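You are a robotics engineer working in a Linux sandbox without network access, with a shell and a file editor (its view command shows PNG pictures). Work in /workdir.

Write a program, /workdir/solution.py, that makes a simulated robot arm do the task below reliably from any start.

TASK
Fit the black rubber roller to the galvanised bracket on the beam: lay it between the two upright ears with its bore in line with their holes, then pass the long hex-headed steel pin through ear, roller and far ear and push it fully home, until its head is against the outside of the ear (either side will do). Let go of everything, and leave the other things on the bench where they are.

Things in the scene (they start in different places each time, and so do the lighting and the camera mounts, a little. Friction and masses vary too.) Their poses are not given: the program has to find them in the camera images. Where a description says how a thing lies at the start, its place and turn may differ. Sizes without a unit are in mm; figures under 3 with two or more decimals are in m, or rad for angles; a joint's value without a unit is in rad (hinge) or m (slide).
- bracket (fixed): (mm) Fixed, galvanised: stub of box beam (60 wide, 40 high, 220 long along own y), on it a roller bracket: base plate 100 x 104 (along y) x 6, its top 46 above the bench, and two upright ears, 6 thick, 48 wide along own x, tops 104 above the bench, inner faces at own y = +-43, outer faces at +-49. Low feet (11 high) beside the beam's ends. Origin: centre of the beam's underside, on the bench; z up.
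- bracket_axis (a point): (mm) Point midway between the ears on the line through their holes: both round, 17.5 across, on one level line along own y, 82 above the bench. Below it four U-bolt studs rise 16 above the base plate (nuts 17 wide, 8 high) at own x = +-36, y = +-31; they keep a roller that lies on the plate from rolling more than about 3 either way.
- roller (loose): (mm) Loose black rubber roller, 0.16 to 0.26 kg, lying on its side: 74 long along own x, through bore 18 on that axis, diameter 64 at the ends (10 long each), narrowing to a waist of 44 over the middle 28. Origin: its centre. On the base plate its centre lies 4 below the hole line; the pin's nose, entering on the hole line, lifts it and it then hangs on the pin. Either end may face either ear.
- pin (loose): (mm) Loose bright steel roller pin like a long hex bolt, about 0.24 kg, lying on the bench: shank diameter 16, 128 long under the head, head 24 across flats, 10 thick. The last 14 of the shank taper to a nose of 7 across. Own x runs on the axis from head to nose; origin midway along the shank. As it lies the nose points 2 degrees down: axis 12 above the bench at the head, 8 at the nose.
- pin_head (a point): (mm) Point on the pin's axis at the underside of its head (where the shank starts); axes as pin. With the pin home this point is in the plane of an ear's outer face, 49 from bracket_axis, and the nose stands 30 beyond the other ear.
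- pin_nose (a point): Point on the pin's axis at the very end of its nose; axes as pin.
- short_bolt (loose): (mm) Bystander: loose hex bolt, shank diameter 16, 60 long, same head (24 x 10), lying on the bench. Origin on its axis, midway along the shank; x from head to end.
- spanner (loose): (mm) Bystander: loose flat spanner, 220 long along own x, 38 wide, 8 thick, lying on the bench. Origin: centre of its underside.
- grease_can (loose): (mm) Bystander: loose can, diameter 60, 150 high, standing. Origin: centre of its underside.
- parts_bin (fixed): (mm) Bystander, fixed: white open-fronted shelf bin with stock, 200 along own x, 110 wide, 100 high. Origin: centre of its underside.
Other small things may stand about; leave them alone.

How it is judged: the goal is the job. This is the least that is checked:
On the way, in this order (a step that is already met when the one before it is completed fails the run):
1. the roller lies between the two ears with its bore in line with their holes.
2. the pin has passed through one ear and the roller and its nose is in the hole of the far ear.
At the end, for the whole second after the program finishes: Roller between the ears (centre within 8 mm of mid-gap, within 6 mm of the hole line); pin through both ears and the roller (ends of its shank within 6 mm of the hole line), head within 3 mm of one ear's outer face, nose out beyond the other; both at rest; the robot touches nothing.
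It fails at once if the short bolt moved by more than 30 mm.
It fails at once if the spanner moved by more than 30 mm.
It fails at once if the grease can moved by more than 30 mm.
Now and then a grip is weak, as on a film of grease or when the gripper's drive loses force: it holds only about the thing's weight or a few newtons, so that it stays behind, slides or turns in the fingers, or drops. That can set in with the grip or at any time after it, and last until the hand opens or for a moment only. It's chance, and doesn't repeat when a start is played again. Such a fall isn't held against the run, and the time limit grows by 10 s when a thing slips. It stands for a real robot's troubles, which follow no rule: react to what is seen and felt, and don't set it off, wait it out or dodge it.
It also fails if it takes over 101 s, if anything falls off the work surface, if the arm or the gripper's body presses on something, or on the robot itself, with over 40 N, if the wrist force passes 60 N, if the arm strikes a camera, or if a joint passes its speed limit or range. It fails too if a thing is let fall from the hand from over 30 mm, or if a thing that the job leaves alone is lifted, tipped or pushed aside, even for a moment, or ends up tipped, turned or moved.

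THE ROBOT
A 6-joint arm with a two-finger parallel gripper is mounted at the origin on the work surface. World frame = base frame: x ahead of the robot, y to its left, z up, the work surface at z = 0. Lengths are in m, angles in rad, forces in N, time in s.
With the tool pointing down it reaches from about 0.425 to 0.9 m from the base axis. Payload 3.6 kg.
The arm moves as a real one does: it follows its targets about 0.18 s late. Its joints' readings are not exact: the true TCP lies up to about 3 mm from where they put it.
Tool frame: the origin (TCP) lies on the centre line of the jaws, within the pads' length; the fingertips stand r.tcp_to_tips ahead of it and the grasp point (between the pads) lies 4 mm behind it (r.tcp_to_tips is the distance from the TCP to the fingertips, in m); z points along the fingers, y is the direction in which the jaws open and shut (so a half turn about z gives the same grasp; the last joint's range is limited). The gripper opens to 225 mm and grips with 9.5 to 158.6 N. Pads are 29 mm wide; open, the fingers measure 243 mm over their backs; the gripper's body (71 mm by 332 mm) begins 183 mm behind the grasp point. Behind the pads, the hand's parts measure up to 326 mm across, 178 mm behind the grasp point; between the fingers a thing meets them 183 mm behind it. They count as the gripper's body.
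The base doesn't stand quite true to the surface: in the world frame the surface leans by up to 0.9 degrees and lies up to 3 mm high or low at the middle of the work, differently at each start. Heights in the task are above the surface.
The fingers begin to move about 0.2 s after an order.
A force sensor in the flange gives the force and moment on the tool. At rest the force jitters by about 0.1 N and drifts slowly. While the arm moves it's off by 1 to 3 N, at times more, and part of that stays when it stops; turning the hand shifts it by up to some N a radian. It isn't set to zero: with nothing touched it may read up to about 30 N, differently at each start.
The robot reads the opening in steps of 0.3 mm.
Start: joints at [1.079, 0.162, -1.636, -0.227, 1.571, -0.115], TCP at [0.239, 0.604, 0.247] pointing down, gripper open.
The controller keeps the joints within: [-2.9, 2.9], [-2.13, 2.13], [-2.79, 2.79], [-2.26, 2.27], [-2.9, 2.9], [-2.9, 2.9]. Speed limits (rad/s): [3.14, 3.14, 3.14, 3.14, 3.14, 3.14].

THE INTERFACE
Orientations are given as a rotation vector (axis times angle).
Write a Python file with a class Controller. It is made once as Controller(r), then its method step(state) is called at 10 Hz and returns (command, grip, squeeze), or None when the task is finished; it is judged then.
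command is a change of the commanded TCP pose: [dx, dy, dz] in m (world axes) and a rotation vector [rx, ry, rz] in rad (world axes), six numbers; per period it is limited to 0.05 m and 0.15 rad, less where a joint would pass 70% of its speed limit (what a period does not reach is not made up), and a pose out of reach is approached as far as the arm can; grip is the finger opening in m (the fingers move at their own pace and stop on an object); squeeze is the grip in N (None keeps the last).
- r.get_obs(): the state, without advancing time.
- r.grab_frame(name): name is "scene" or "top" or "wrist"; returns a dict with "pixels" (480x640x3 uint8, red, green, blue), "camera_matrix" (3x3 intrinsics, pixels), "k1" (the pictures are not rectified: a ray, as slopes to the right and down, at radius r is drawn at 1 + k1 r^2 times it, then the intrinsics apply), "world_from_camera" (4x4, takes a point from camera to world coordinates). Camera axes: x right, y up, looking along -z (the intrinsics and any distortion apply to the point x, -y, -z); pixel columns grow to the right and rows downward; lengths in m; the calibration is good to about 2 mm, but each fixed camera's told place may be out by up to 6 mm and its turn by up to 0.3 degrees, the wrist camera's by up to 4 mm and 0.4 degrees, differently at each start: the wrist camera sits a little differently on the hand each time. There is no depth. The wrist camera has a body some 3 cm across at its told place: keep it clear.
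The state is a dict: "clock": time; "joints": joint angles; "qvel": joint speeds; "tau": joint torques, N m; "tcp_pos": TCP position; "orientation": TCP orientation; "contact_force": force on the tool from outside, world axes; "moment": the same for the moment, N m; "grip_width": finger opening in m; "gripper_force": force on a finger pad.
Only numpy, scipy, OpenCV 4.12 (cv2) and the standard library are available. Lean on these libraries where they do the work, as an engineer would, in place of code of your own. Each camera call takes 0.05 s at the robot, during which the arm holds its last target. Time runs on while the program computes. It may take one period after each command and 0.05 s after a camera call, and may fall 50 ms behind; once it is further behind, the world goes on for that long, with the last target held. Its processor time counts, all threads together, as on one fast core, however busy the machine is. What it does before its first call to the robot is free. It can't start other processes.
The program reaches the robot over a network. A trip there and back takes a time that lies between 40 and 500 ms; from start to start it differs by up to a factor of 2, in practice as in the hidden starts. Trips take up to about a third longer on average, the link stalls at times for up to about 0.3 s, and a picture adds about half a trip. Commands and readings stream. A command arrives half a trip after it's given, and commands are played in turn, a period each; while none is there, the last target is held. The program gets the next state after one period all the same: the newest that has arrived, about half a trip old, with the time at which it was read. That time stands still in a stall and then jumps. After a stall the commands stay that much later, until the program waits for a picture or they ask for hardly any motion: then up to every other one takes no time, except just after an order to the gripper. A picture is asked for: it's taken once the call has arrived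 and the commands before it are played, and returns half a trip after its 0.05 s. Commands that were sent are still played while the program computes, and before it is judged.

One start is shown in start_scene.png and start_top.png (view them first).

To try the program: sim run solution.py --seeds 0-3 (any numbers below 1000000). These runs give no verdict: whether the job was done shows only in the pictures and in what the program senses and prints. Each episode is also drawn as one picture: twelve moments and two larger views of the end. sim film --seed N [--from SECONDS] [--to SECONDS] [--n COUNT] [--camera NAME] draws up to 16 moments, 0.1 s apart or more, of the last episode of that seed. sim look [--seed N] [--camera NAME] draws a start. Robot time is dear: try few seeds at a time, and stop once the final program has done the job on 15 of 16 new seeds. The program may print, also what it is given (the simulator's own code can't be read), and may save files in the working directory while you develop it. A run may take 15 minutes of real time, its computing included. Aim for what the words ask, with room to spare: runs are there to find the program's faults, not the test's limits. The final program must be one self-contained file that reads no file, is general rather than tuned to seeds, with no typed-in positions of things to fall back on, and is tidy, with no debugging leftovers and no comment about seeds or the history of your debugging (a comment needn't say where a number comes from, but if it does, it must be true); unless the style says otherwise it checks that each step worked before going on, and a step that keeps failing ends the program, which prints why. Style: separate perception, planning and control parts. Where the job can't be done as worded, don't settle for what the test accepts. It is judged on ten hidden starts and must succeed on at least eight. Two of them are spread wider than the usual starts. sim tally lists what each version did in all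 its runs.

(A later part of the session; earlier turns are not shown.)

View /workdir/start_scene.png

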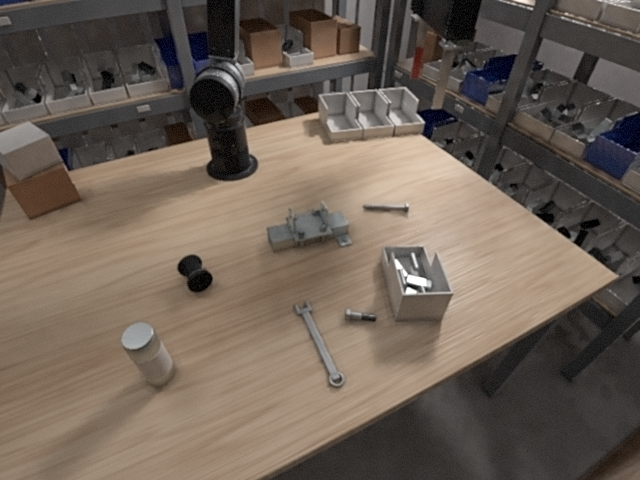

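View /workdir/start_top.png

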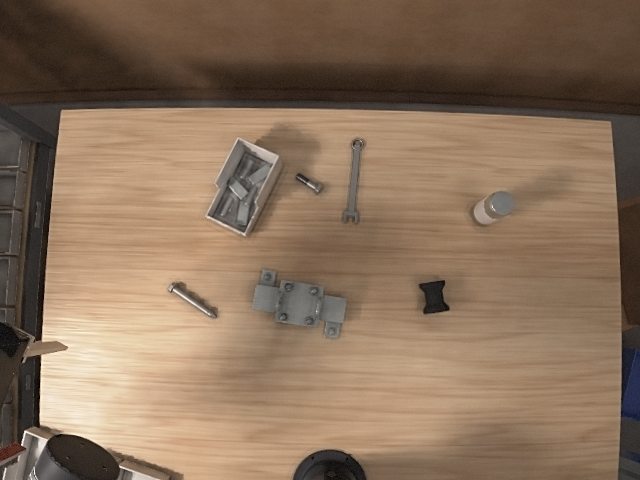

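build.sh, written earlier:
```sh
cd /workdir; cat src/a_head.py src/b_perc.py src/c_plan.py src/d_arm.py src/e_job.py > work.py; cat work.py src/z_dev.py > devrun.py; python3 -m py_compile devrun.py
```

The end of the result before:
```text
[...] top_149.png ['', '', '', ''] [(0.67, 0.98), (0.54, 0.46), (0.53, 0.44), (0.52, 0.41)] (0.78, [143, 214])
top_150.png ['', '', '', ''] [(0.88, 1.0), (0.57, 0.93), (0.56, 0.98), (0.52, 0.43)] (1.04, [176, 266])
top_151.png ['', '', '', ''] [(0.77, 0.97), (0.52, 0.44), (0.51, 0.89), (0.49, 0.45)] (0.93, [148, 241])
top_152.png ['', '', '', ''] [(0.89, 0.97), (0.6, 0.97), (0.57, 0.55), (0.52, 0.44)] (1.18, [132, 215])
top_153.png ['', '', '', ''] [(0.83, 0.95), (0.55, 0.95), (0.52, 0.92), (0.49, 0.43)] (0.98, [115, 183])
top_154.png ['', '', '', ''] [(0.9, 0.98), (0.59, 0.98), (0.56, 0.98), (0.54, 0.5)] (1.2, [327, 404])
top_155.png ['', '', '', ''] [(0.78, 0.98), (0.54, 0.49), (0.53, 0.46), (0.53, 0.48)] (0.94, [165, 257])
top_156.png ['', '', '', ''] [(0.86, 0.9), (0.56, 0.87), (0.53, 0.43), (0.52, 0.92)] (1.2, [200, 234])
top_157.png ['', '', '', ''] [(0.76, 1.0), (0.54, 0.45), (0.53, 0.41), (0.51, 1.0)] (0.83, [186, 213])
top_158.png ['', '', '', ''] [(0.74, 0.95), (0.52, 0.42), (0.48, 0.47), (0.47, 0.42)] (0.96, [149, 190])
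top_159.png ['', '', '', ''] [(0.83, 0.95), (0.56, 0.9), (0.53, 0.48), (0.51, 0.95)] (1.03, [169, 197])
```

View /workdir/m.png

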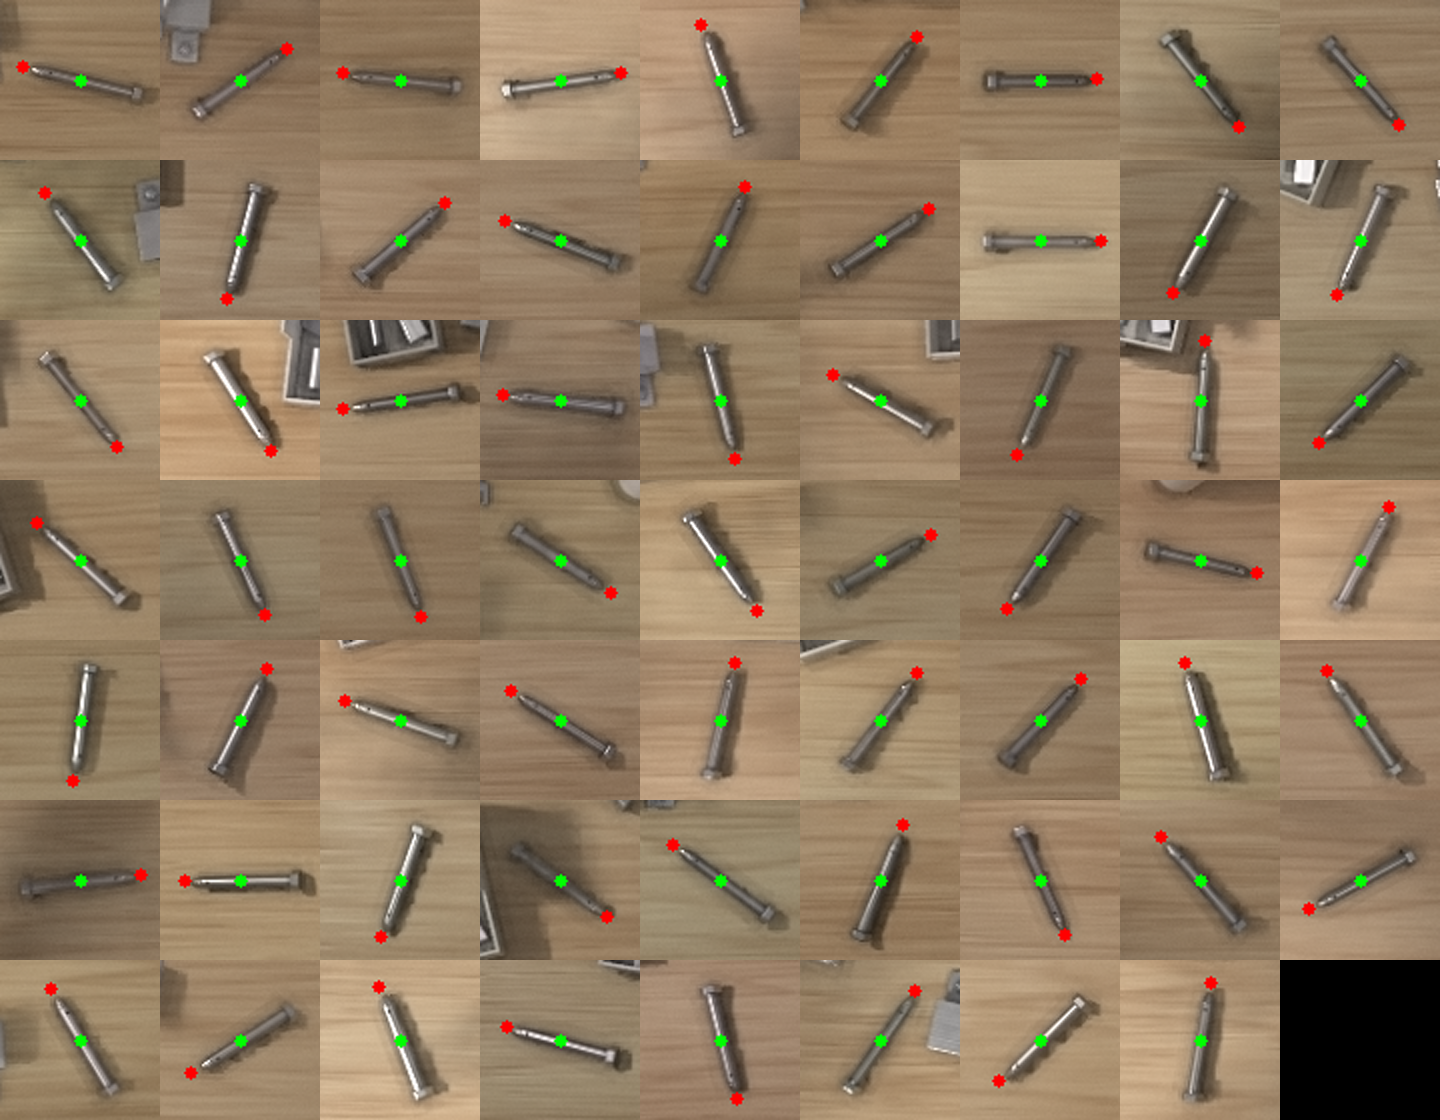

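```bash
cd /workdir && sh build.sh && cat > t9.py <<'E'
from work import *
import pickle,glob
np.set_printoptions(precision=1,suppress=True,linewidth=200)
for n in sorted(glob.glob('data/r_*.pkl')):
    L=pickle.load(open(n,'rb')); out=[n[5:]]
    if 'E' not in L: continue
    for part,st in ((ROLLER_PART,'pick_roller'),(PIN_PART,'pick_pin')):
        fr=[f for f in L['frames'] if f[0]==st and abs(f[3][2,3]-.19)<.01 and f[4]>.05]
        if not fr: continue
        _,t,f,H,w=fr[-1]; v=View(f); v.correct(L['E']); v.hide(hand_model(w),H); P=L['places'][part.name]
        if part is PIN_PART: v.hide(BRACKET,L['places']['bracket'],3)
        p=search(part,v,P[:2,3]+.004,.12)
        if p is None: out.append('NONE'); continue
        fit=refine(part,laid_on(P@inverse(part.lying),part,p),[v],(4,2)); fit=refine(part,fit.pose,[v],(4,2,2)); d=inverse(P)@fit.pose
        out+=[part.name,d[:2,3]*1e3,'%.1f'%np.degrees(heading_of(d)),'%.2f'%fit.support]
    print(*out)
E
python3 t9.py; sim run devrun.py --seeds 116
```

```text
r_432_166.pkl
r_447_76.pkl roller [-0.1 -0. ] -0.0 0.99 pin [-0.1 -0. ] -0.0 0.94
r_467_10.pkl
r_474_3.pkl roller [1.  0.1] 0.1 0.99 pin [-0.7 -0. ] 0.0 0.93
r_474_4.pkl roller [0.7 0. ] 0.0 0.99 pin [-0.3  0.2] -0.2 0.96
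r_513_1.pkl roller [-0.  0.] 0.0 1.00 pin [-0.1 -0. ] 0.1 0.97
r_513_116.pkl
r_537_24.pkl roller [-1.1 -0.1] 0.1 1.00 pin [ 0.2 -0.8] 0.1 0.89
r_537_25.pkl roller [-1.2 -0.1] 0.1 1.00 pin [ 0.  -0.5] 0.2 0.96
r_538_25.pkl roller [-1.2 -0. ] 0.2 1.00 pin [ 0.1 -0.6] -0.1 0.88
r_557_132.pkl roller [-0.  0.] 0.0 1.00 pin [-0.1  0. ] 0.0 0.99
r_571_10.pkl roller [0.2 0. ] 0.1 0.99 pin [-1.1 -0.4] -0.1 0.93
r_578_1.pkl roller [ 0. -0.] -0.0 0.99 pin [-0.1 -0. ] -0.1 0.96
r_599_67.pkl
r_617_68.pkl roller [0.1 0. ] -0.0 1.00 pin [ 0.  -0.6] 0.0 0.96
r_621_39.pkl
r_623_41.pkl
r_626_50.pkl
r_629_70.pkl roller [-0.1  0. ] 0.1 1.00 pin [ 0.3 -0.1] -0.0 0.95
r_643_75.pkl
r_645_74.pkl
r_645_75.pkl
r_646_74.pkl
r_655_125.pkl
r_660_37.pkl
seed 116: ran (66.71 s, 1.58 s of it while the program computed)
  peaks (forces smoothed over 0.04 s; joint_speed as a share of its limit): {'wrist_N': 38.97, 'joint_speed': 0.55}
  printed:
    side 1  {'bracket': [467.34, -10.04, 0.0, 0.0, 0.0, 17.88], 'roller': [521.21, -258.26, 32.0, 0.0, 0.0, 1.89], 'spanner': [766.62, -78.53, 0.0, 0.0, 0.0, 176.42], 'pin': [485.04, 253.76, 10.0, 0.0, 1.9, -142.48]}
    measure_bracket 0.0-6.2 peak 10N 
    pick_roller 6.2-15.1 peak 7N 
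    lay_roller 15.1-23.2 peak 43N 
    pick_pin 25.1-34.4 peak 8N 
    bring_pin 34.4-40.3 peak 5N 
    gauge_nose 40.3-43.9 peak 2N 
    advance_pin 45.1-55.0 peak 8N 0.0975
    push_head 55.0-62.2 peak 25N 0.1286
    drive_pin_home 55.0-62.2 peak 25N 
    Done: the pin is home through both ears and the roller.
    data/r_470_14.pkl
seed 116 drawn, picture: /workdir/pics/film_63_116.png
1 run
```

```bash
cd /workdir && python3 vs.py data/r_470_14.pkl 19.5 23.6 h;  python3 vs.py data/r_470_14.pkl 54.5 62.5 h | awk 'NR%2==0'
```

```text
19.54 [52.  -0.9  1.4] [ 0.2 -0.  -1.3] [0. 0. 0.] w 43.5/0 gf 91.1/40
19.64 [52.  -1.   1.1] [ 0.2  0.  -1.3] [ 0.  -0.2  0.2] w 43.5/0 gf 91.1/40
19.74 [52.  -0.9  0.8] [ 0.3 -0.  -1.3] [0.3 0.1 0. ] w 43.5/0 gf 91.1/40
19.83 [52.  -0.9  0.5] [ 0.2 -0.  -1.4] [ 0.2  0.  -0.1] w 43.5/0 gf 91.1/40
19.94 [52. -1.  0.] [ 0.2  0.  -1.3] [ 0.2 -0.2 -0. ] w 43.5/0 gf 91.1/40
20.03 [52.  -1.  -0.3] [ 0.3 -0.  -1.3] [-0.1 -0.1  0.1] w 43.5/0 gf 91.1/40
20.14 [52.  -0.9 -0.6] [ 0.2 -0.  -1.3] [-0.1 -0.2  0.2] w 43.5/0 gf 91.1/40
20.23 [52.  -0.9 -1. ] [ 0.2 -0.  -1.4] [-0. -0. -0.] w 43.5/0 gf 91.1/40
20.34 [52.  -0.9 -1.3] [ 0.2 -0.  -1.3] [0.  0.  0.1] w 43.5/0 gf 91.1/40
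20.44 [52.  -0.9 -1.7] [ 0.3 -0.  -1.3] [-0.1  0.2 -0. ] w 43.5/0 gf 91.1/40
20.54 [52.  -0.9 -2. ] [ 0.2 -0.  -1.4] [-0.3  0.1 -0.1] w 43.5/0 gf 91.1/40
20.64 [52.  -0.9 -2.4] [ 0.3 -0.  -1.3] [-0.3 -0.  -0.1] w 43.5/0 gf 91.1/40
20.73 [52.  -0.9 -2.7] [ 0.2 -0.  -1.4] [ 0.   0.1 -0.2] w 43.5/0 gf 91.1/40
20.84 [52.  -0.9 -3.1] [ 0.2 -0.  -1.3] [-0.2 -0.2 -0.3] w 43.5/0 gf 91.1/40
20.93 [52.  -0.9 -3.4] [ 0.2 -0.  -1.4] [-0.3  0.1 -0.1] w 43.5/0 gf 91.1/40
21.04 [52.  -1.  -3.8] [ 0.2  0.  -1.3] [-0.   0.  -0.2] w 43.5/0 gf 91.1/40
21.14 [52.  -0.9 -4.1] [ 0.2 -0.  -1.3] [ 0.   0.1 -0.3] w 43.5/0 gf 91.1/40
21.24 [52.  -0.9 -4.5] [ 0.2 -0.  -1.3] [-0.4 -0.  -0.1] w 43.5/0 gf 91.1/40
21.33 [52.  -0.9 -4.8] [ 0.2 -0.  -1.4] [-0.1  0.1  0.1] w 43.5/0 gf 91.1/40
21.44 [52.  -0.9 -5.2] [ 0.2 -0.  -1.3] [-0.4  0.5 -0.1] w 43.5/0 gf 91.1/40
21.54 [52.  -0.9 -5.5] [ 0.2 -0.  -1.3] [-0.   0.2  0. ] w 43.5/0 gf 91.1/40
21.64 [52.  -0.9 -5.9] [ 0.2 -0.  -1.3] [ 0.1  0.6 -0.2] w 43.5/0 gf 91.1/40
21.74 [52.  -0.9 -6.2] [ 0.2 -0.  -1.3] [-0.2  0.1 -0. ] w 43.5/0 gf 91.1/40
21.84 [52.  -0.9 -6.6] [ 0.2 -0.  -1.3] [-0.   0.3 -0.1] w 43.5/0 gf 91.1/40
21.94 [52.  -0.9 -6.9] [ 0.3  0.  -1.3] [-0.2  0.3 -0.1] w 43.5/0 gf 91.1/40
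22.03 [52.  -0.9 -7.2] [ 0.2 -0.  -1.4] [-0.   0.6  0.1] w 43.5/0 gf 91.1/40
22.14 [52.1 -0.9 -7.7] [ 0.2  0.  -1.3] [0.  0.5 0.3] w 43.5/0 gf 91.1/40
22.23 [52.  -0.9 -7.9] [ 0.2 -0.  -1.4] [0.1 0.7 0.4] w 43.5/0 gf 91.1/40
22.34 [52.  -0.9 -8.3] [ 0.2 -0.  -1.3] [-0.   0.2  0.1] w 43.5/0 gf 91.1/40
22.44 [52.  -0.9 -8.7] [ 0.2 -0.  -1.3] [-0.1  0.2  0.2] w 43.5/0 gf 91.1/40
22.54 [52.  -0.9 -9. ] [ 0.2 -0.   0. ] [-2.2 -3.2  6.6] w 43.5/74 gf 91.1/40
22.64 [52.1 -0.8 -9.1] [ 0.2 -0.1  0.1] [ -7.2 -11.5  21. ] w 43.5/74 gf 91.2/40
22.74 [52.2 -0.7 -9.2] [ 0.1 -0.2  0.2] [-11.1 -19.1  33.2] w 43.5/74 gf 91.3/40
22.83 [52.2 -0.7 -9.2] [ 0.1 -0.2  0.2] [-11.2 -19.3  33.8] w 43.5/74 gf 91.2/100
22.94 [52.2 -0.7 -9.2] [ 0.1 -0.3  0.2] [-2.7  1.4  7.3] w 46.0/74 gf 20.6/100
23.04 [52.1 -0.6 -9.2] [ 0.1 -0.3  0.2] [-0.1  7.5  0.5] w 57.9/74 gf 3.9/100
23.14 [52.2 -0.7 -9.2] [ 0.1 -0.2  0.2] [0.5 0.7 2.5] w 70.4/74 gf 0.0/100
23.24 [52.2 -0.7 -9.2] [ 0.1 -0.2  2.5] [0.2 0.2 2. ] w 73.7/74 gf 0.0/100
23.34 [52.2 -0.7 -9.2] [ 0.1 -0.2  8.8] [ 0.4 -0.   1.5] w 74.0/74 gf 0.0/100
23.43 [52.2 -0.7 -9.2] [ 0.1 -0.3 17.8] [0.  0.2 1.8] w 74.0/74 gf 0.0/100
23.54 [51.9 -1.2 -9.6] [ 0.3  0.3 28.8] [0.9 0.8 2.5] w 74.0/74 gf 0.0/100
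54.69 [-14.9  -0.   -0.3] [0.8 0.2 0.1] [-0.2 -0.4 -0.2] w 15.0/0 gf 70.5/70
54.89 [-14.2   0.   -0.3] [0.2 0.2 0.1] [ 0.1 -0.7 -0.6] w 15.0/0 gf 70.5/70
55.09 [-14.2  -0.   -0.3] [0.1 0.2 0.1] [-0.3 -0.9 -0.3] w 15.0/44 gf 70.6/70
55.29 [-14.2  -0.   -0.3] [0.1 0.2 0.1] [-0.5 -0.6 -0.5] w 15.0/44 gf 70.6/100
55.49 [-14.    1.5   0.7] [ 0.  -1.3 -0.9] [-2.1  1.7  6.3] w 29.6/44 gf 2.7/100
55.68 [-13.9   2.8   1.6] [-9.3 -2.7 -3.4] [-1.5  7.4  5.8] w 43.5/44 gf 2.6/100
55.89 [-14.    2.9   1.7] [-28.1  -2.8  -6.6] [-0.7  6.4  6.4] w 44.0/44 gf 2.1/100
56.09 [-19.1   4.1   1.6] [-38.6  -4.1  -9.2] [5.1 3.  6.9] w 44.0/44 gf 0.0/100
56.29 [-38.7   2.2  -3.5] [-21.4  -2.2  -4.5] [3.  2.  5.7] w 44.0/44 gf 0.0/100
56.49 [-54.8   0.5  -7.3] [-5.4 -0.5 -0.7] [3.5 2.8 6.7] w 44.0/44 gf 0.0/100
56.68 [-59.6  -0.   -8.4] [-0.6  0.   0.4] [4.1 3.  6.6] w 44.0/44 gf 0.0/100
56.89 [-60.3  -0.3  -8.7] [0.1 0.3 0.7] [4.  2.8 6.7] w 44.0/0 gf 0.0/70
57.09 [-60.2  -0.   -8.2] [0.1 0.  0.2] [4.  2.6 6.8] w 44.0/0 gf 0.0/70
57.29 [-60.2   0.   -8. ] [ 0. -0. -0.] [4.  2.7 6.4] w 41.0/0 gf 0.0/70
57.49 [-60.2   0.   -8. ] [ 0. -0. -0.] [4.1 2.7 6.4] w 16.1/0 gf 0.0/70
57.69 [-60.2   0.   -7.9] [ 0.  -0.  -0.1] [3.8 2.6 6.8] w 0.6/0 gf 0.0/70
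57.88 [-60.2   0.1  -7.9] [ 1.8 -0.1 -0.1] [3.7 2.8 6.7] w 0.6/0 gf 0.0/70
58.08 [-60.2   0.   -8. ] [ 3.6 -0.  -0. ] [3.8 2.8 6.8] w 0.6/0 gf 0.0/70
58.29 [-60.2   0.1  -8. ] [ 3.6 -0.1 -0. ] [2.8 2.7 6.8] w 0.6/0 gf 0.0/70
58.49 [-58.5  -0.2  -8. ] [ 3.5  0.2 -0. ] [3.4 2.7 6.4] w 0.6/0 gf 0.0/70
58.69 [-57.2  -0.3  -7.9] [ 3.6  0.3 -0.1] [3.6 2.9 6.3] w 0.6/0 gf 0.0/70
58.89 [-55.7  -0.5  -7.9] [ 3.6  0.5 -0.1] [3.4 2.9 6.3] w 0.6/0 gf 0.0/70
59.09 [-54.3  -0.7  -7.9] [ 5.4  0.7 -0.1] [3.4 2.9 6.3] w 0.6/0 gf 0.0/70
59.29 [-52.7  -0.8  -8.1] [6.4 0.8 0.1] [-1.2  3.5  8.1] w 0.6/0 gf 2.1/70
59.49 [-50.1  -1.5  -9. ] [6.4 1.5 1. ] [-0.6  3.5  8.1] w 0.6/0 gf 2.1/70
59.69 [-47.3  -1.   -8.8] [6.4 1.  0.8] [-0.3  3.2  3.4] w 0.6/0 gf 1.8/70
59.88 [-44.5  -0.4  -8.4] [6.4 0.4 0.4] [0.1 1.3 4.7] w 0.6/0 gf 1.4/70
60.09 [-41.6  -0.3  -8.3] [6.4 0.3 0.3] [0.1 0.5 5. ] w 0.6/0 gf 1.5/70
60.29 [-38.9  -0.2  -8.3] [6.4 0.2 0.3] [ 0.4 -0.2  5. ] w 0.6/0 gf 1.5/70
60.43 [-36.8  -0.2  -8.2] [6.4 0.2 0.2] [ 0.5 -0.1  4.6] w 0.6/0 gf 1.5/70
60.69 [-33.    0.4  -7.8] [ 5.8 -0.4 -0.2] [0.3 1.4 5.3] w 0.6/0 gf 1.3/70
60.89 [-30.7   0.2  -7.9] [ 3.5 -0.2 -0.1] [0.7 1.6 4.8] w 0.6/0 gf 1.3/70
61.09 [-28.2   0.1  -8. ] [ 2.4 -0.1 -0. ] [1.1 1.1 5.1] w 0.6/0 gf 1.3/70
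61.28 [-27.2   0.1  -7.9] [ 2.8 -0.1 -0.1] [0.8 1.4 4.5] w 0.6/0 gf 1.2/70
61.49 [-26.   0.  -8.] [ 2.8 -0.  -0. ] [0.8 1.7 4.6] w 0.6/0 gf 1.2/70
61.69 [-24.7  -0.   -8. ] [2.8 0.  0. ] [0.8 1.9 4.9] w 0.6/0 gf 1.2/70
61.89 [-23.9  -0.1  -8.2] [-2.1  0.1  0.2] [-9.9  0.5  8.6] w 0.6/0 gf 6.7/70
62.09 [-23.9  -0.1  -8.3] [-8.1  0.1  0.3] [-16.4  -5.5  17.5] w 0.6/0 gf 10.1/70
62.29 [-24.1  -0.1  -8.3] [-12.3   0.1   0.3] [3.2 1.6 6. ] w 0.6/0 gf 0.3/70
62.49 [-28.5   1.   -8.1] [-9.4 -1.   2.4] [3.8 2.4 6.9] w 0.6/74 gf 0.0/70
```

```bash
cd /workdir && sed -i 's/arm.feel(-UP, 18 \* MM, lambda gone: 3.5 \* MM, 2.5)/arm.feel(-UP, 18 * MM, lambda gone: 5 * MM if gone < 5 * MM else 2.6 * MM, 2.5)/' src/e_job.py && sh build.sh && cp work.py solution.py && awk 'length>120' solution.py; sim run solution.py --seeds 50-53
```

```text
seed 50: ran (66.08 s, 1.7 s of it while the program computed)
  peaks (forces smoothed over 0.04 s; joint_speed as a share of its limit): {'wrist_N': 18.67, 'joint_speed': 0.22}
  printed:
    Done: the pin is home through both ears and the roller.
seed 51: ran (72.15 s, 1.4 s of it while the program computed)
  peaks (forces smoothed over 0.04 s; joint_speed as a share of its limit): {'wrist_N': 14.97, 'joint_speed': 0.47}
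  printed:
    Done: the pin is home through both ears and the roller.
seed 52: ran (71.82 s, 1.84 s of it while the program computed)
  peaks (forces smoothed over 0.04 s; joint_speed as a share of its limit): {'wrist_N': 19.22, 'joint_speed': 0.36}
  printed:
    Done: the pin is home through both ears and the roller.
seed 53: ran (73.88 s, 1.62 s of it while the program computed)
  peaks (forces smoothed over 0.04 s; joint_speed as a share of its limit): {'wrist_N': 31.43, 'joint_speed': 0.36}
  printed:
    Done: the pin is home through both ears and the roller.
seed 50 drawn, picture: /workdir/pics/film_67_50.png
seed 51 drawn, picture: /workdir/pics/film_67_51.png
seed 52 drawn, picture: /workdir/pics/film_67_52.png
seed 53 drawn, picture: /workdir/pics/film_67_53.png
4 run
```

```bash
cd /workdir && sim run solution.py --seeds 54-57
```

```text
seed 54: ran (67.98 s, 1.62 s of it while the program computed)
  peaks (forces smoothed over 0.04 s; joint_speed as a share of its limit): {'wrist_N': 24.27, 'joint_speed': 0.45}
  printed:
    Done: the pin is home through both ears and the roller.
seed 55: ran (77.13 s, 1.97 s of it while the program computed)
  peaks (forces smoothed over 0.04 s; joint_speed as a share of its limit): {'wrist_N': 15.83, 'joint_speed': 0.4}
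  printed:
    Attempt 1 to fit the pin failed at 34.3 s: the grip on the pin is weak.
    Done: the pin is home through both ears and the roller.
seed 56: ran (70.91 s, 1.58 s of it while the program computed)
  peaks (forces smoothed over 0.04 s; joint_speed as a share of its limit): {'wrist_N': 17.96, 'joint_speed': 0.42}
  printed:
    Done: the pin is home through both ears and the roller.
seed 57: ran (68.34 s, 1.61 s of it while the program computed)
  peaks (forces smoothed over 0.04 s; joint_speed as a share of its limit): {'wrist_N': 16.85, 'joint_speed': 0.52}
  printed:
    Done: the pin is home through both ears and the roller.
seed 54 drawn, picture: /workdir/pics/film_71_54.png
seed 55 drawn, picture: /workdir/pics/film_71_55.png
seed 56 drawn, picture: /workdir/pics/film_71_56.png
seed 57 drawn, picture: /workdir/pics/film_71_57.png
4 run
```

```bash
cd /workdir && sim run solution.py --seeds 58-61
```

```text
seed 58: ran (69.8 s, 1.71 s of it while the program computed)
  peaks (forces smoothed over 0.04 s; joint_speed as a share of its limit): {'wrist_N': 16.92, 'joint_speed': 0.42}
  printed:
    Done: the pin is home through both ears and the roller.
seed 59: ran (79.18 s, 2.23 s of it while the program computed)
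  peaks (forces smoothed over 0.04 s; joint_speed as a share of its limit): {'wrist_N': 15.7, 'joint_speed': 0.41}
  printed:
    Attempt 1 to fit the pin failed at 35.1 s: the part fell from the fingers.
    Done: the pin is home through both ears and the roller.
seed 60: ran (68.03 s, 1.66 s of it while the program computed)
  peaks (forces smoothed over 0.04 s; joint_speed as a share of its limit): {'wrist_N': 20.89, 'joint_speed': 0.34}
  printed:
    Done: the pin is home through both ears and the roller.
seed 61: ran (70.34 s, 1.48 s of it while the program computed)
  peaks (forces smoothed over 0.04 s; joint_speed as a share of its limit): {'wrist_N': 20.42, 'joint_speed': 0.54}
  printed:
    Stopped: the roller is not seen on the pin.
seed 58 drawn, picture: /workdir/pics/film_75_58.png
seed 59 drawn, picture: /workdir/pics/film_75_59.png
seed 60 drawn, picture: /workdir/pics/film_75_60.png
seed 61 drawn, picture: /workdir/pics/film_75_61.png
4 run
```

```bash
cd /workdir && python3 ends.py pics/film_67_5[0-3].png pics/film_71_5[4-7].png pics/film_75_5[89].png pics/film_75_6[01].png; sim tally | tail -2
```

View /workdir/m.png

```text
version 30, devrun.py: 1 runs, on seeds 116; peak wrist force 39 N, highest fall 0 mm, largest shift of a thing to be left alone 0 mm
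version 31, solution.py as it stands: 12 runs, on seeds 50-61; peak wrist force 31 N, highest fall 2 mm, largest shift of a thing to be left alone 0 mm
```

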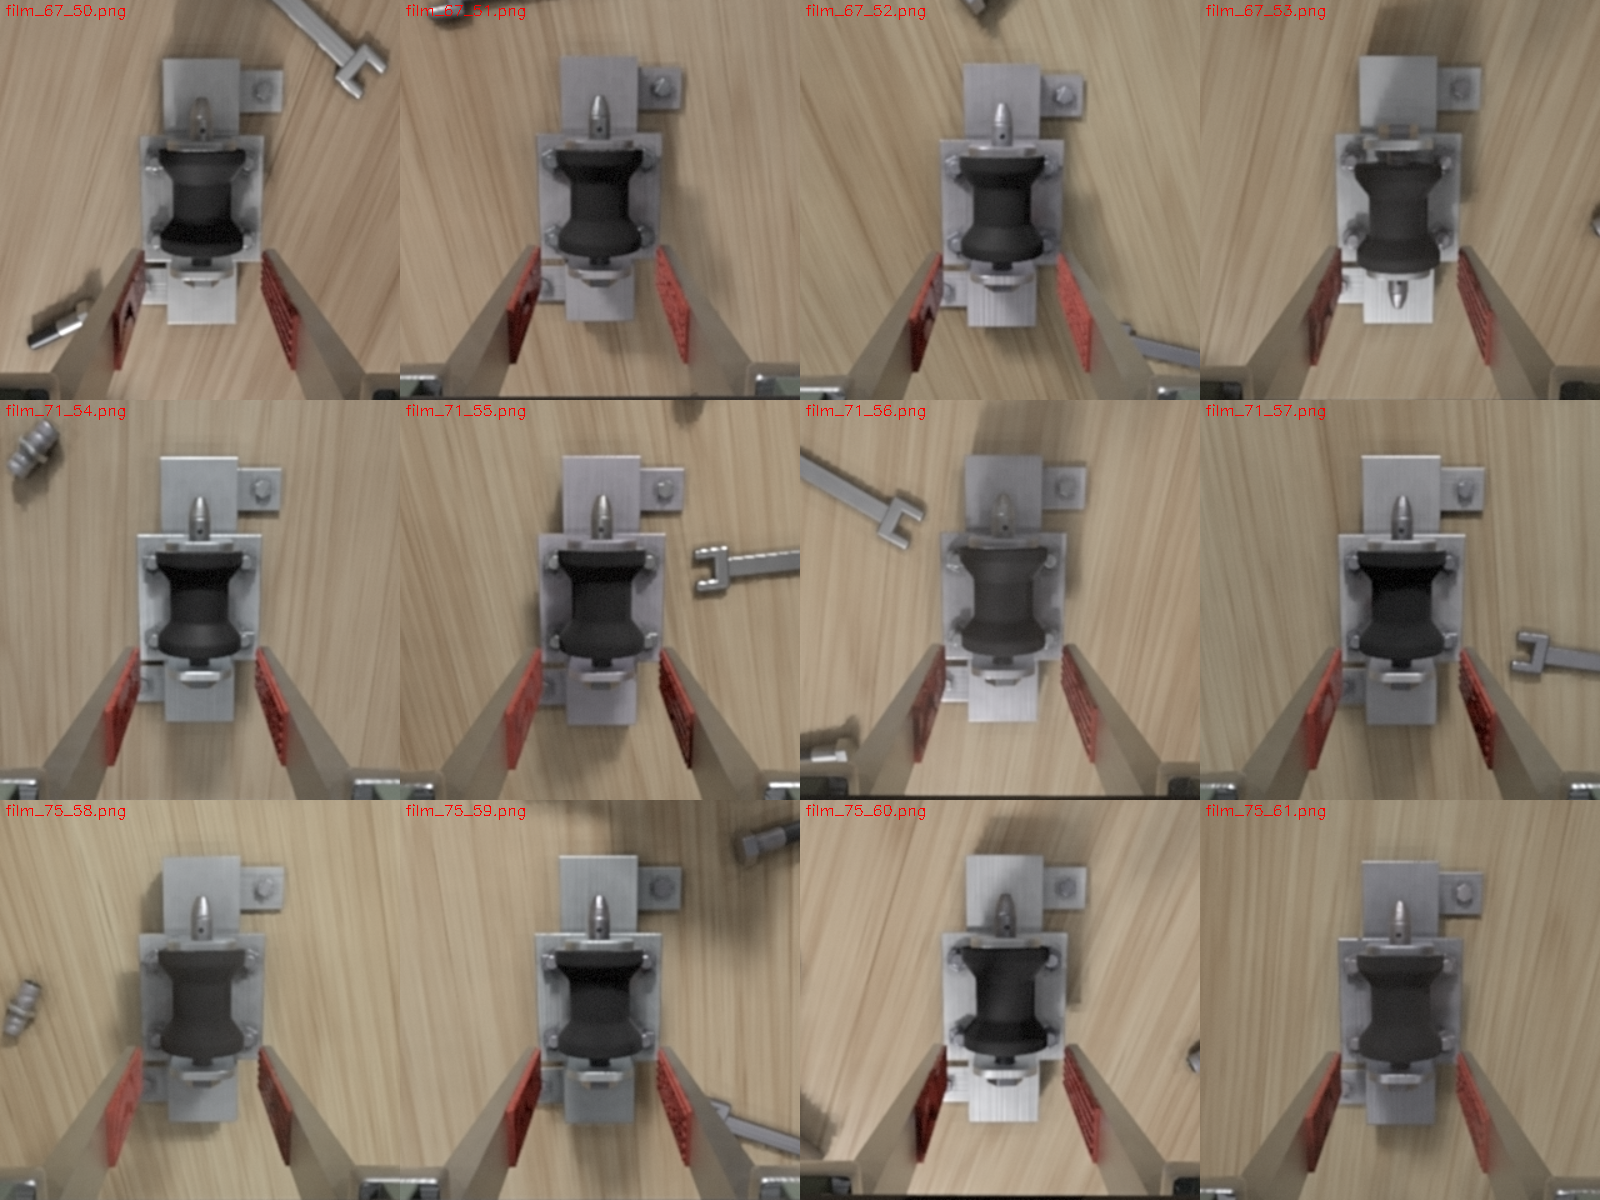

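```bash
cd /workdir && sim run devrun.py --seeds 61 | tail -5; cat > t10.py <<'E'
from dev import *
exec(open('src/c_plan.py').read())
import sys,glob
ims=[]
for k,n in enumerate(sys.argv[1:]):
    L=pickle.load(open(n,'rb')); out=[n[5:]]
    if L.get('side') is None: continue
    seat=roller_seat(hole_frame(L['places']['bracket'],L['side']))
    fr=[x for x in L['frames'] if x[0]=='lay_roller'][:1]+[x for x in L['frames'] if x[0]=='push_head'][-1:]+[x for x in L['frames'] if x[0]=='measure_bracket'][1:2]
    for st,t,f,H,w in fr:
        v=View(f); v.correct(L['E']); v.hide(hand_model(w),H)
        r=fit_outline(ROLLER,rubber_contrast,seat,[v],(5*MM,5*MM,0,0,0,.05),(6,3,2,2),within=.024); out+=[st[:4],show(inverse(seat)@r.pose)[[0,1,5]].round(1),'%.2f'%r.support]
        if k==0: ims+= [draw(v,ROLLER,r.pose,5,contrast=rubber_contrast)]; print(lightness(v.rgb)[int(v.project(seat[:3,3])[1]),270:370:2].round())
    print(*out)
tile(ims,3)
E
python3 t10.py $(ls -t data/r_*)
```

View /workdir/m.png

```text
    find_again 36.1-37.5 peak 0N Attempt 4 to lay in the roller failed at 37.5 s: no roller is to be seen lying on the bench.
    Stopped: could not lay in the roller in 4 attempts.
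    data/r_572_0.pkl
seed 61 drawn, picture: /workdir/pics/film_76_61.png
1 run
[126. 124. 118. 107. 106. 108.  97.  97.  89.  83.  81.  72.  64.  60.  48.  51.  49.  46.  47.  48.  46.  48.  48.  48.  50.  49.  49.  49.  48.  51.  50.  51.  50.  50.  49.  48.  50.  49.  46.
  51.  66.  91.  91.  99. 115. 122. 124. 128. 128. 132.]
[109. 107. 106. 102. 100. 102.  96.  93.  92.  88.  83.  81.  81.  82.  80.  82.  88.  91.  96. 101. 104. 104. 105. 103. 102. 101.  97.  93.  90.  85.  82.  84.  83.  81.  85.  86.  93. 105. 106.
 111. 113. 115. 115. 117. 116. 113. 112. 115. 115. 117.]
r_572_0.pkl lay_ [ 6.6 -1.7 -0.2] 0.34 meas [0. 0. 0.] 0.00
r_470_14.pkl lay_ [ 1.9 -4.5 -0.3] 0.92 push [ 4.7 -2.3 -0.2] 0.91 meas [-0.  0. -0.] 0.00
r_571_10.pkl lay_ [-0.6  2.1  0.3] 0.92 push [ 3.4 -0.9  0. ] 0.99 meas [0. 0. 0.] 0.00
r_537_24.pkl lay_ [-0.9  3.4 -0. ] 0.76 push [ 3.8  0.2 -0.2] 0.91 meas [-0.  0.  0.] 0.00
r_537_25.pkl lay_ [-1.2  3.1  0.1] 0.84 push [ 3.5  0.2 -0.1] 0.97 meas [ 0. -0.  0.] 0.00
r_538_25.pkl lay_ [-1.4  2.  -0. ] 0.83 meas [0. 0. 0.] 0.00
r_474_3.pkl lay_ [ 1.4 -4.2  0.5] 0.78 push [ 2.3 -1.   0.1] 0.92 meas [-0.  0. -0.] 0.00
r_474_4.pkl lay_ [ 1.6 -4.3  0.2] 0.73 push [ 0.2 -0.3  0. ] 0.75 meas [0. 0. 0.] 0.00
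r_578_1.pkl lay_ [-0.6 -4.8  0.3] 0.91 push [ 4.7 -1.2 -1.3] 0.97 meas [-0.  0.  0.] 0.00
r_557_132.pkl lay_ [-0.7  2.1 -0.1] 0.80 push [ 2.6 -0.8  0.1] 0.84 meas [ 0. -0. -0.] 0.00
r_447_76.pkl lay_ [-0.7 -5.1 -0.4] 0.94 meas [-0.  0.  0.] 0.00
r_617_68.pkl lay_ [-3.5  2.8  0. ] 0.83 push [ 2.7 -0.1 -0.6] 0.87 meas [ 0. -0. -0.] 0.00
r_629_70.pkl lay_ [-1.3 -4.   0.1] 0.78 push [-0.7 -0.7  4.4] 0.62 meas [-0.  0. -0.] 0.00
r_513_1.pkl lay_ [ 0.4 -2.9 -0.2] 0.89 push [5.2 0.7 0.3] 0.71 meas [ 0.  0. -0.] 0.00
r_623_41.pkl lay_ [-4.4 -5.1  0.8] 0.76 push [ 3.2 -1.  -0.2] 0.82 meas [0. 0. 0.] 0.00
r_626_50.pkl lay_ [-0.7 -5.5 -0.3] 0.97 push [ 3.1 -1.3  0. ] 0.92 meas [0. 0. 0.] 0.00
r_655_125.pkl lay_ [-1.4 -5.6 -0.1] 0.86 push [ 4.  -1.5 -0.1] 0.93 meas [-0.  0.  0.] 0.00
r_432_166.pkl lay_ [-2.2 -4.8  0.3] 0.97 push [ 2.8 -1.2  0.2] 1.00 meas [-0. -0. -0.] 0.00
r_660_37.pkl lay_ [-0.   1.9 -0.4] 0.87 push [ 3.1 -0.8 -0.4] 0.88 meas [0. 0. 0.] 0.00
r_513_116.pkl lay_ [ 0.  -4.8  0.7] 0.89 push [ 4.7 -1.2  0.9] 1.00 meas [ 0.  0. -0.] 0.00
r_643_75.pkl lay_ [-0.5 -5.1  0.3] 0.90 push [ 3.3 -1.1  0.1] 0.92 meas [0. 0. 0.] 0.00
r_599_67.pkl lay_ [-0.7  1.2 -0.8] 0.85 push [ 4.3 -1.5 -0.4] 0.98 meas [ 0. -0.  0.] 0.00
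r_621_39.pkl lay_ [ 1.2  1.5 -3.1] 0.78 meas [0. 0. 0.] 0.00
r_645_75.pkl lay_ [0.7 4.4 0. ] 0.85 meas [-0.  0. -0.] 0.00
r_646_74.pkl lay_ [ 0.7 -1.  -0. ] 0.78 meas [0. 0. 0.] 0.00
r_645_74.pkl lay_ [ 0. -0.  0.] 0.00 meas [ 0. -0.  0.] 0.00
```

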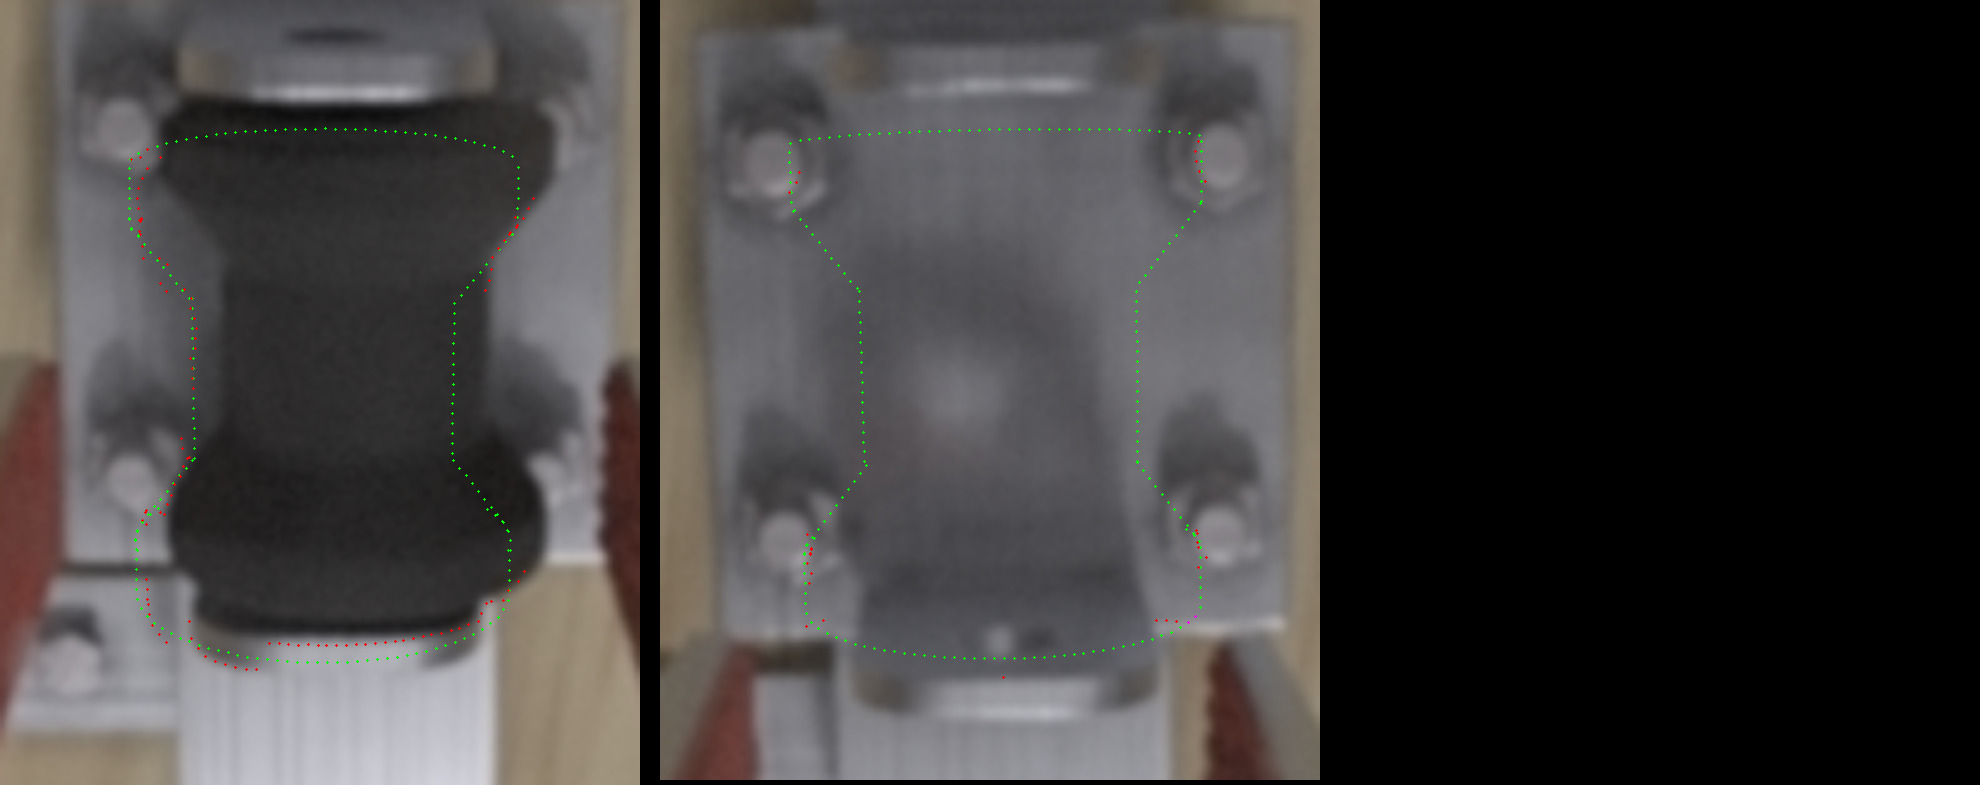

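```bash
cd /workdir && python3 - <<'E'
def rep(s,a,b):
    assert a in s,a
    return s.replace(a,b)
p='src/b_perc.py'; s=open(p).read()
s=rep(s,"def bench_surface(",'''def roller_near(seat, view):
    """Fit the roller's waist near its seat, from several starts, for its shadow can pass for an edge."""
    starts = (seat @ shift(x=x * MM, y=y * MM) for x in (-3, 3) for y in (-5, 0, 5))
    return max((fit_outline(ROLLER, rubber_contrast, start, [view], (5 * MM, 5 * MM, 0, 0, 0, 0.05), (5, 3, 2),
                            within=24 * MM) for start in starts), key=lambda fit: fit.support)


def bench_surface(''')
open(p,'w').write(s)
p='src/e_job.py'; s=open(p).read()
a=s[s.index("    def roller_is_seated(self"):s.index("    # ---- the pin ----")]
b='''    def roller_is_seated(self, from_afar=False):
        """Rise and look at the seat, either from where the hand is or with it in the middle of the picture."""
        arm = self.arm
        seat = roller_seat(self.hole)
        yield from arm.rise(0.14)
        if from_afar:
            yield from arm.move(at_height(self.upright_hand(EAR_OUTER, 0) @ shift(x=-30 * MM), arm.target[2, 3]))
        fit = roller_near(seat, (yield from self.look()))
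        error = inverse(seat) @ fit.pose
        self.roller_offset = error[1, 3]
        return fit.support > 0.5 and np.abs(error[:2, 3]).max() < 10 * MM and abs(heading_of(error)) < 0.14

'''
b=b.replace("from_afar","centred")
s=s.replace(a,b)
s=rep(s,"""            if (yield from self.roller_is_seated()):
                return True""","""            if (yield from self.roller_is_seated(centred=True)):
                return True""")
s=rep(s,"""        yield from arm.rise(0.14)
        yield from arm.move(at_height(self.upright_hand(EAR_OUTER, 0) @ shift(x=-30 * MM), 0.14))
        if not (yield from self.roller_is_seated()):""","""        if not (yield from self.roller_is_seated(centred=True)):""")
open(p,'w').write(s)
E
sed -i 's/r=fit_outline(ROLLER,rubber_contrast,seat,\[v\],(5\*MM,5\*MM,0,0,0,.05),(6,3,2,2),within=.024)/import time; t0=time.time(); r=roller_near(seat,v); dt=time.time()-t0/; s/print(\*out)/print(*out,round(dt,2))/' t10.py; sh build.sh;  python3 t10.py $(ls -t data/r_*) | tail -n +5
```

```text
r_572_0.pkl lay_ [-0.9  4.  -0.2] 0.46 meas [-3. -5.  0.] 0.00 0.01
r_470_14.pkl lay_ [ 1.9 -4.5 -0.2] 0.92 push [ 4.8 -2.3 -0.2] 0.92 meas [-3. -5. -0.] 0.00 0.01
r_571_10.pkl lay_ [-0.4  2.   0.3] 0.94 push [ 3.3 -0.9  0. ] 1.00 meas [-3. -5.  0.] 0.00 0.01
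r_537_24.pkl lay_ [-1.   3.3  0. ] 0.79 push [ 3.8  0.2 -0.2] 0.92 meas [-3. -5.  0.] 0.00 0.01
r_537_25.pkl lay_ [-1.2  3.1  0.1] 0.84 push [ 3.5  0.1 -0.1] 0.97 meas [-3. -5.  0.] 0.00 0.01
r_538_25.pkl lay_ [-1.4  2.  -0. ] 0.86 meas [-3. -5.  0.] 0.00 0.01
r_474_3.pkl lay_ [ 1.4 -4.2  0.6] 0.78 push [ 2.3 -1.   0.1] 0.92 meas [-3. -5. -0.] 0.00 0.01
r_474_4.pkl lay_ [ 1.7 -3.8  0.9] 0.74 push [ 0.1 -0.3 -0. ] 0.75 meas [-3. -5.  0.] 0.00 0.01
r_578_1.pkl lay_ [-0.6 -4.8  0.3] 0.91 push [ 4.7 -1.2 -1.3] 0.98 meas [-7.2  7.8  2. ] 0.21 0.02
r_557_132.pkl lay_ [-0.7  2.1 -0.1] 0.80 push [ 2.6 -0.8  0.1] 0.84 meas [-3. -5. -0.] 0.00 0.01
r_447_76.pkl lay_ [-0.7 -5.1 -0.4] 0.97 meas [-3. -5.  0.] 0.00 0.01
r_617_68.pkl lay_ [-3.5  2.8 -0. ] 0.83 push [ 3.  -0.1 -0.2] 0.88 meas [-3. -5. -0.] 0.00 0.01
r_629_70.pkl lay_ [-1.3 -4.   0.2] 0.78 push [ 4.3 -0.7 -1.3] 0.64 meas [-3. -5. -0.] 0.00 0.01
r_513_1.pkl lay_ [ 0.4 -3.  -0.2] 0.89 push [5.2 0.7 0.2] 0.71 meas [-3. -5. -0.] 0.00 0.01
r_623_41.pkl lay_ [-4.5 -5.1  0.8] 0.78 push [ 2.8 -1.   0.2] 0.86 meas [-3. -5.  0.] 0.00 0.01
r_626_50.pkl lay_ [-0.8 -5.5 -0.3] 0.97 push [ 2.3 -1.2 -0.8] 0.97 meas [-3. -5.  0.] 0.00 0.01
r_655_125.pkl lay_ [-1.4 -5.6 -0.1] 0.86 push [ 3.9 -1.5 -0.1] 0.93 meas [-3. -5.  0.] 0.00 0.01
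r_432_166.pkl lay_ [-2.2 -4.8  0.3] 0.98 push [ 2.7 -1.2  0.2] 1.00 meas [-3. -5. -0.] 0.00 0.01
r_660_37.pkl lay_ [-0.   1.9 -0.4] 0.89 push [ 2.3 -0.9  0.4] 0.91 meas [-3. -5.  0.] 0.00 0.01
r_513_116.pkl lay_ [ 0.  -4.8  0.7] 0.89 push [ 4.7 -1.2  1. ] 1.00 meas [-3. -5. -0.] 0.00 0.01
r_643_75.pkl lay_ [-0.4 -5.1  0.4] 0.94 push [ 3.2 -1.1  0. ] 0.94 meas [-3. -5.  0.] 0.00 0.01
r_599_67.pkl lay_ [-0.6  1.2 -0.8] 0.87 push [ 4.2 -1.5 -0.4] 1.00 meas [-1.8  8.6  2.6] 0.32 0.02
r_621_39.pkl lay_ [ 1.2  1.6 -3.2] 0.78 meas [-3. -5.  0.] 0.00 0.01
r_645_75.pkl lay_ [0.6 4.4 0. ] 0.87 meas [-3. -5. -0.] 0.00 0.01
r_646_74.pkl lay_ [ 0.7 -1.  -0. ] 0.79 meas [-3. -5.  0.] 0.00 0.01
r_645_74.pkl lay_ [-3. -5.  0.] 0.00 meas [-3. -5.  0.] 0.00 0.01
```

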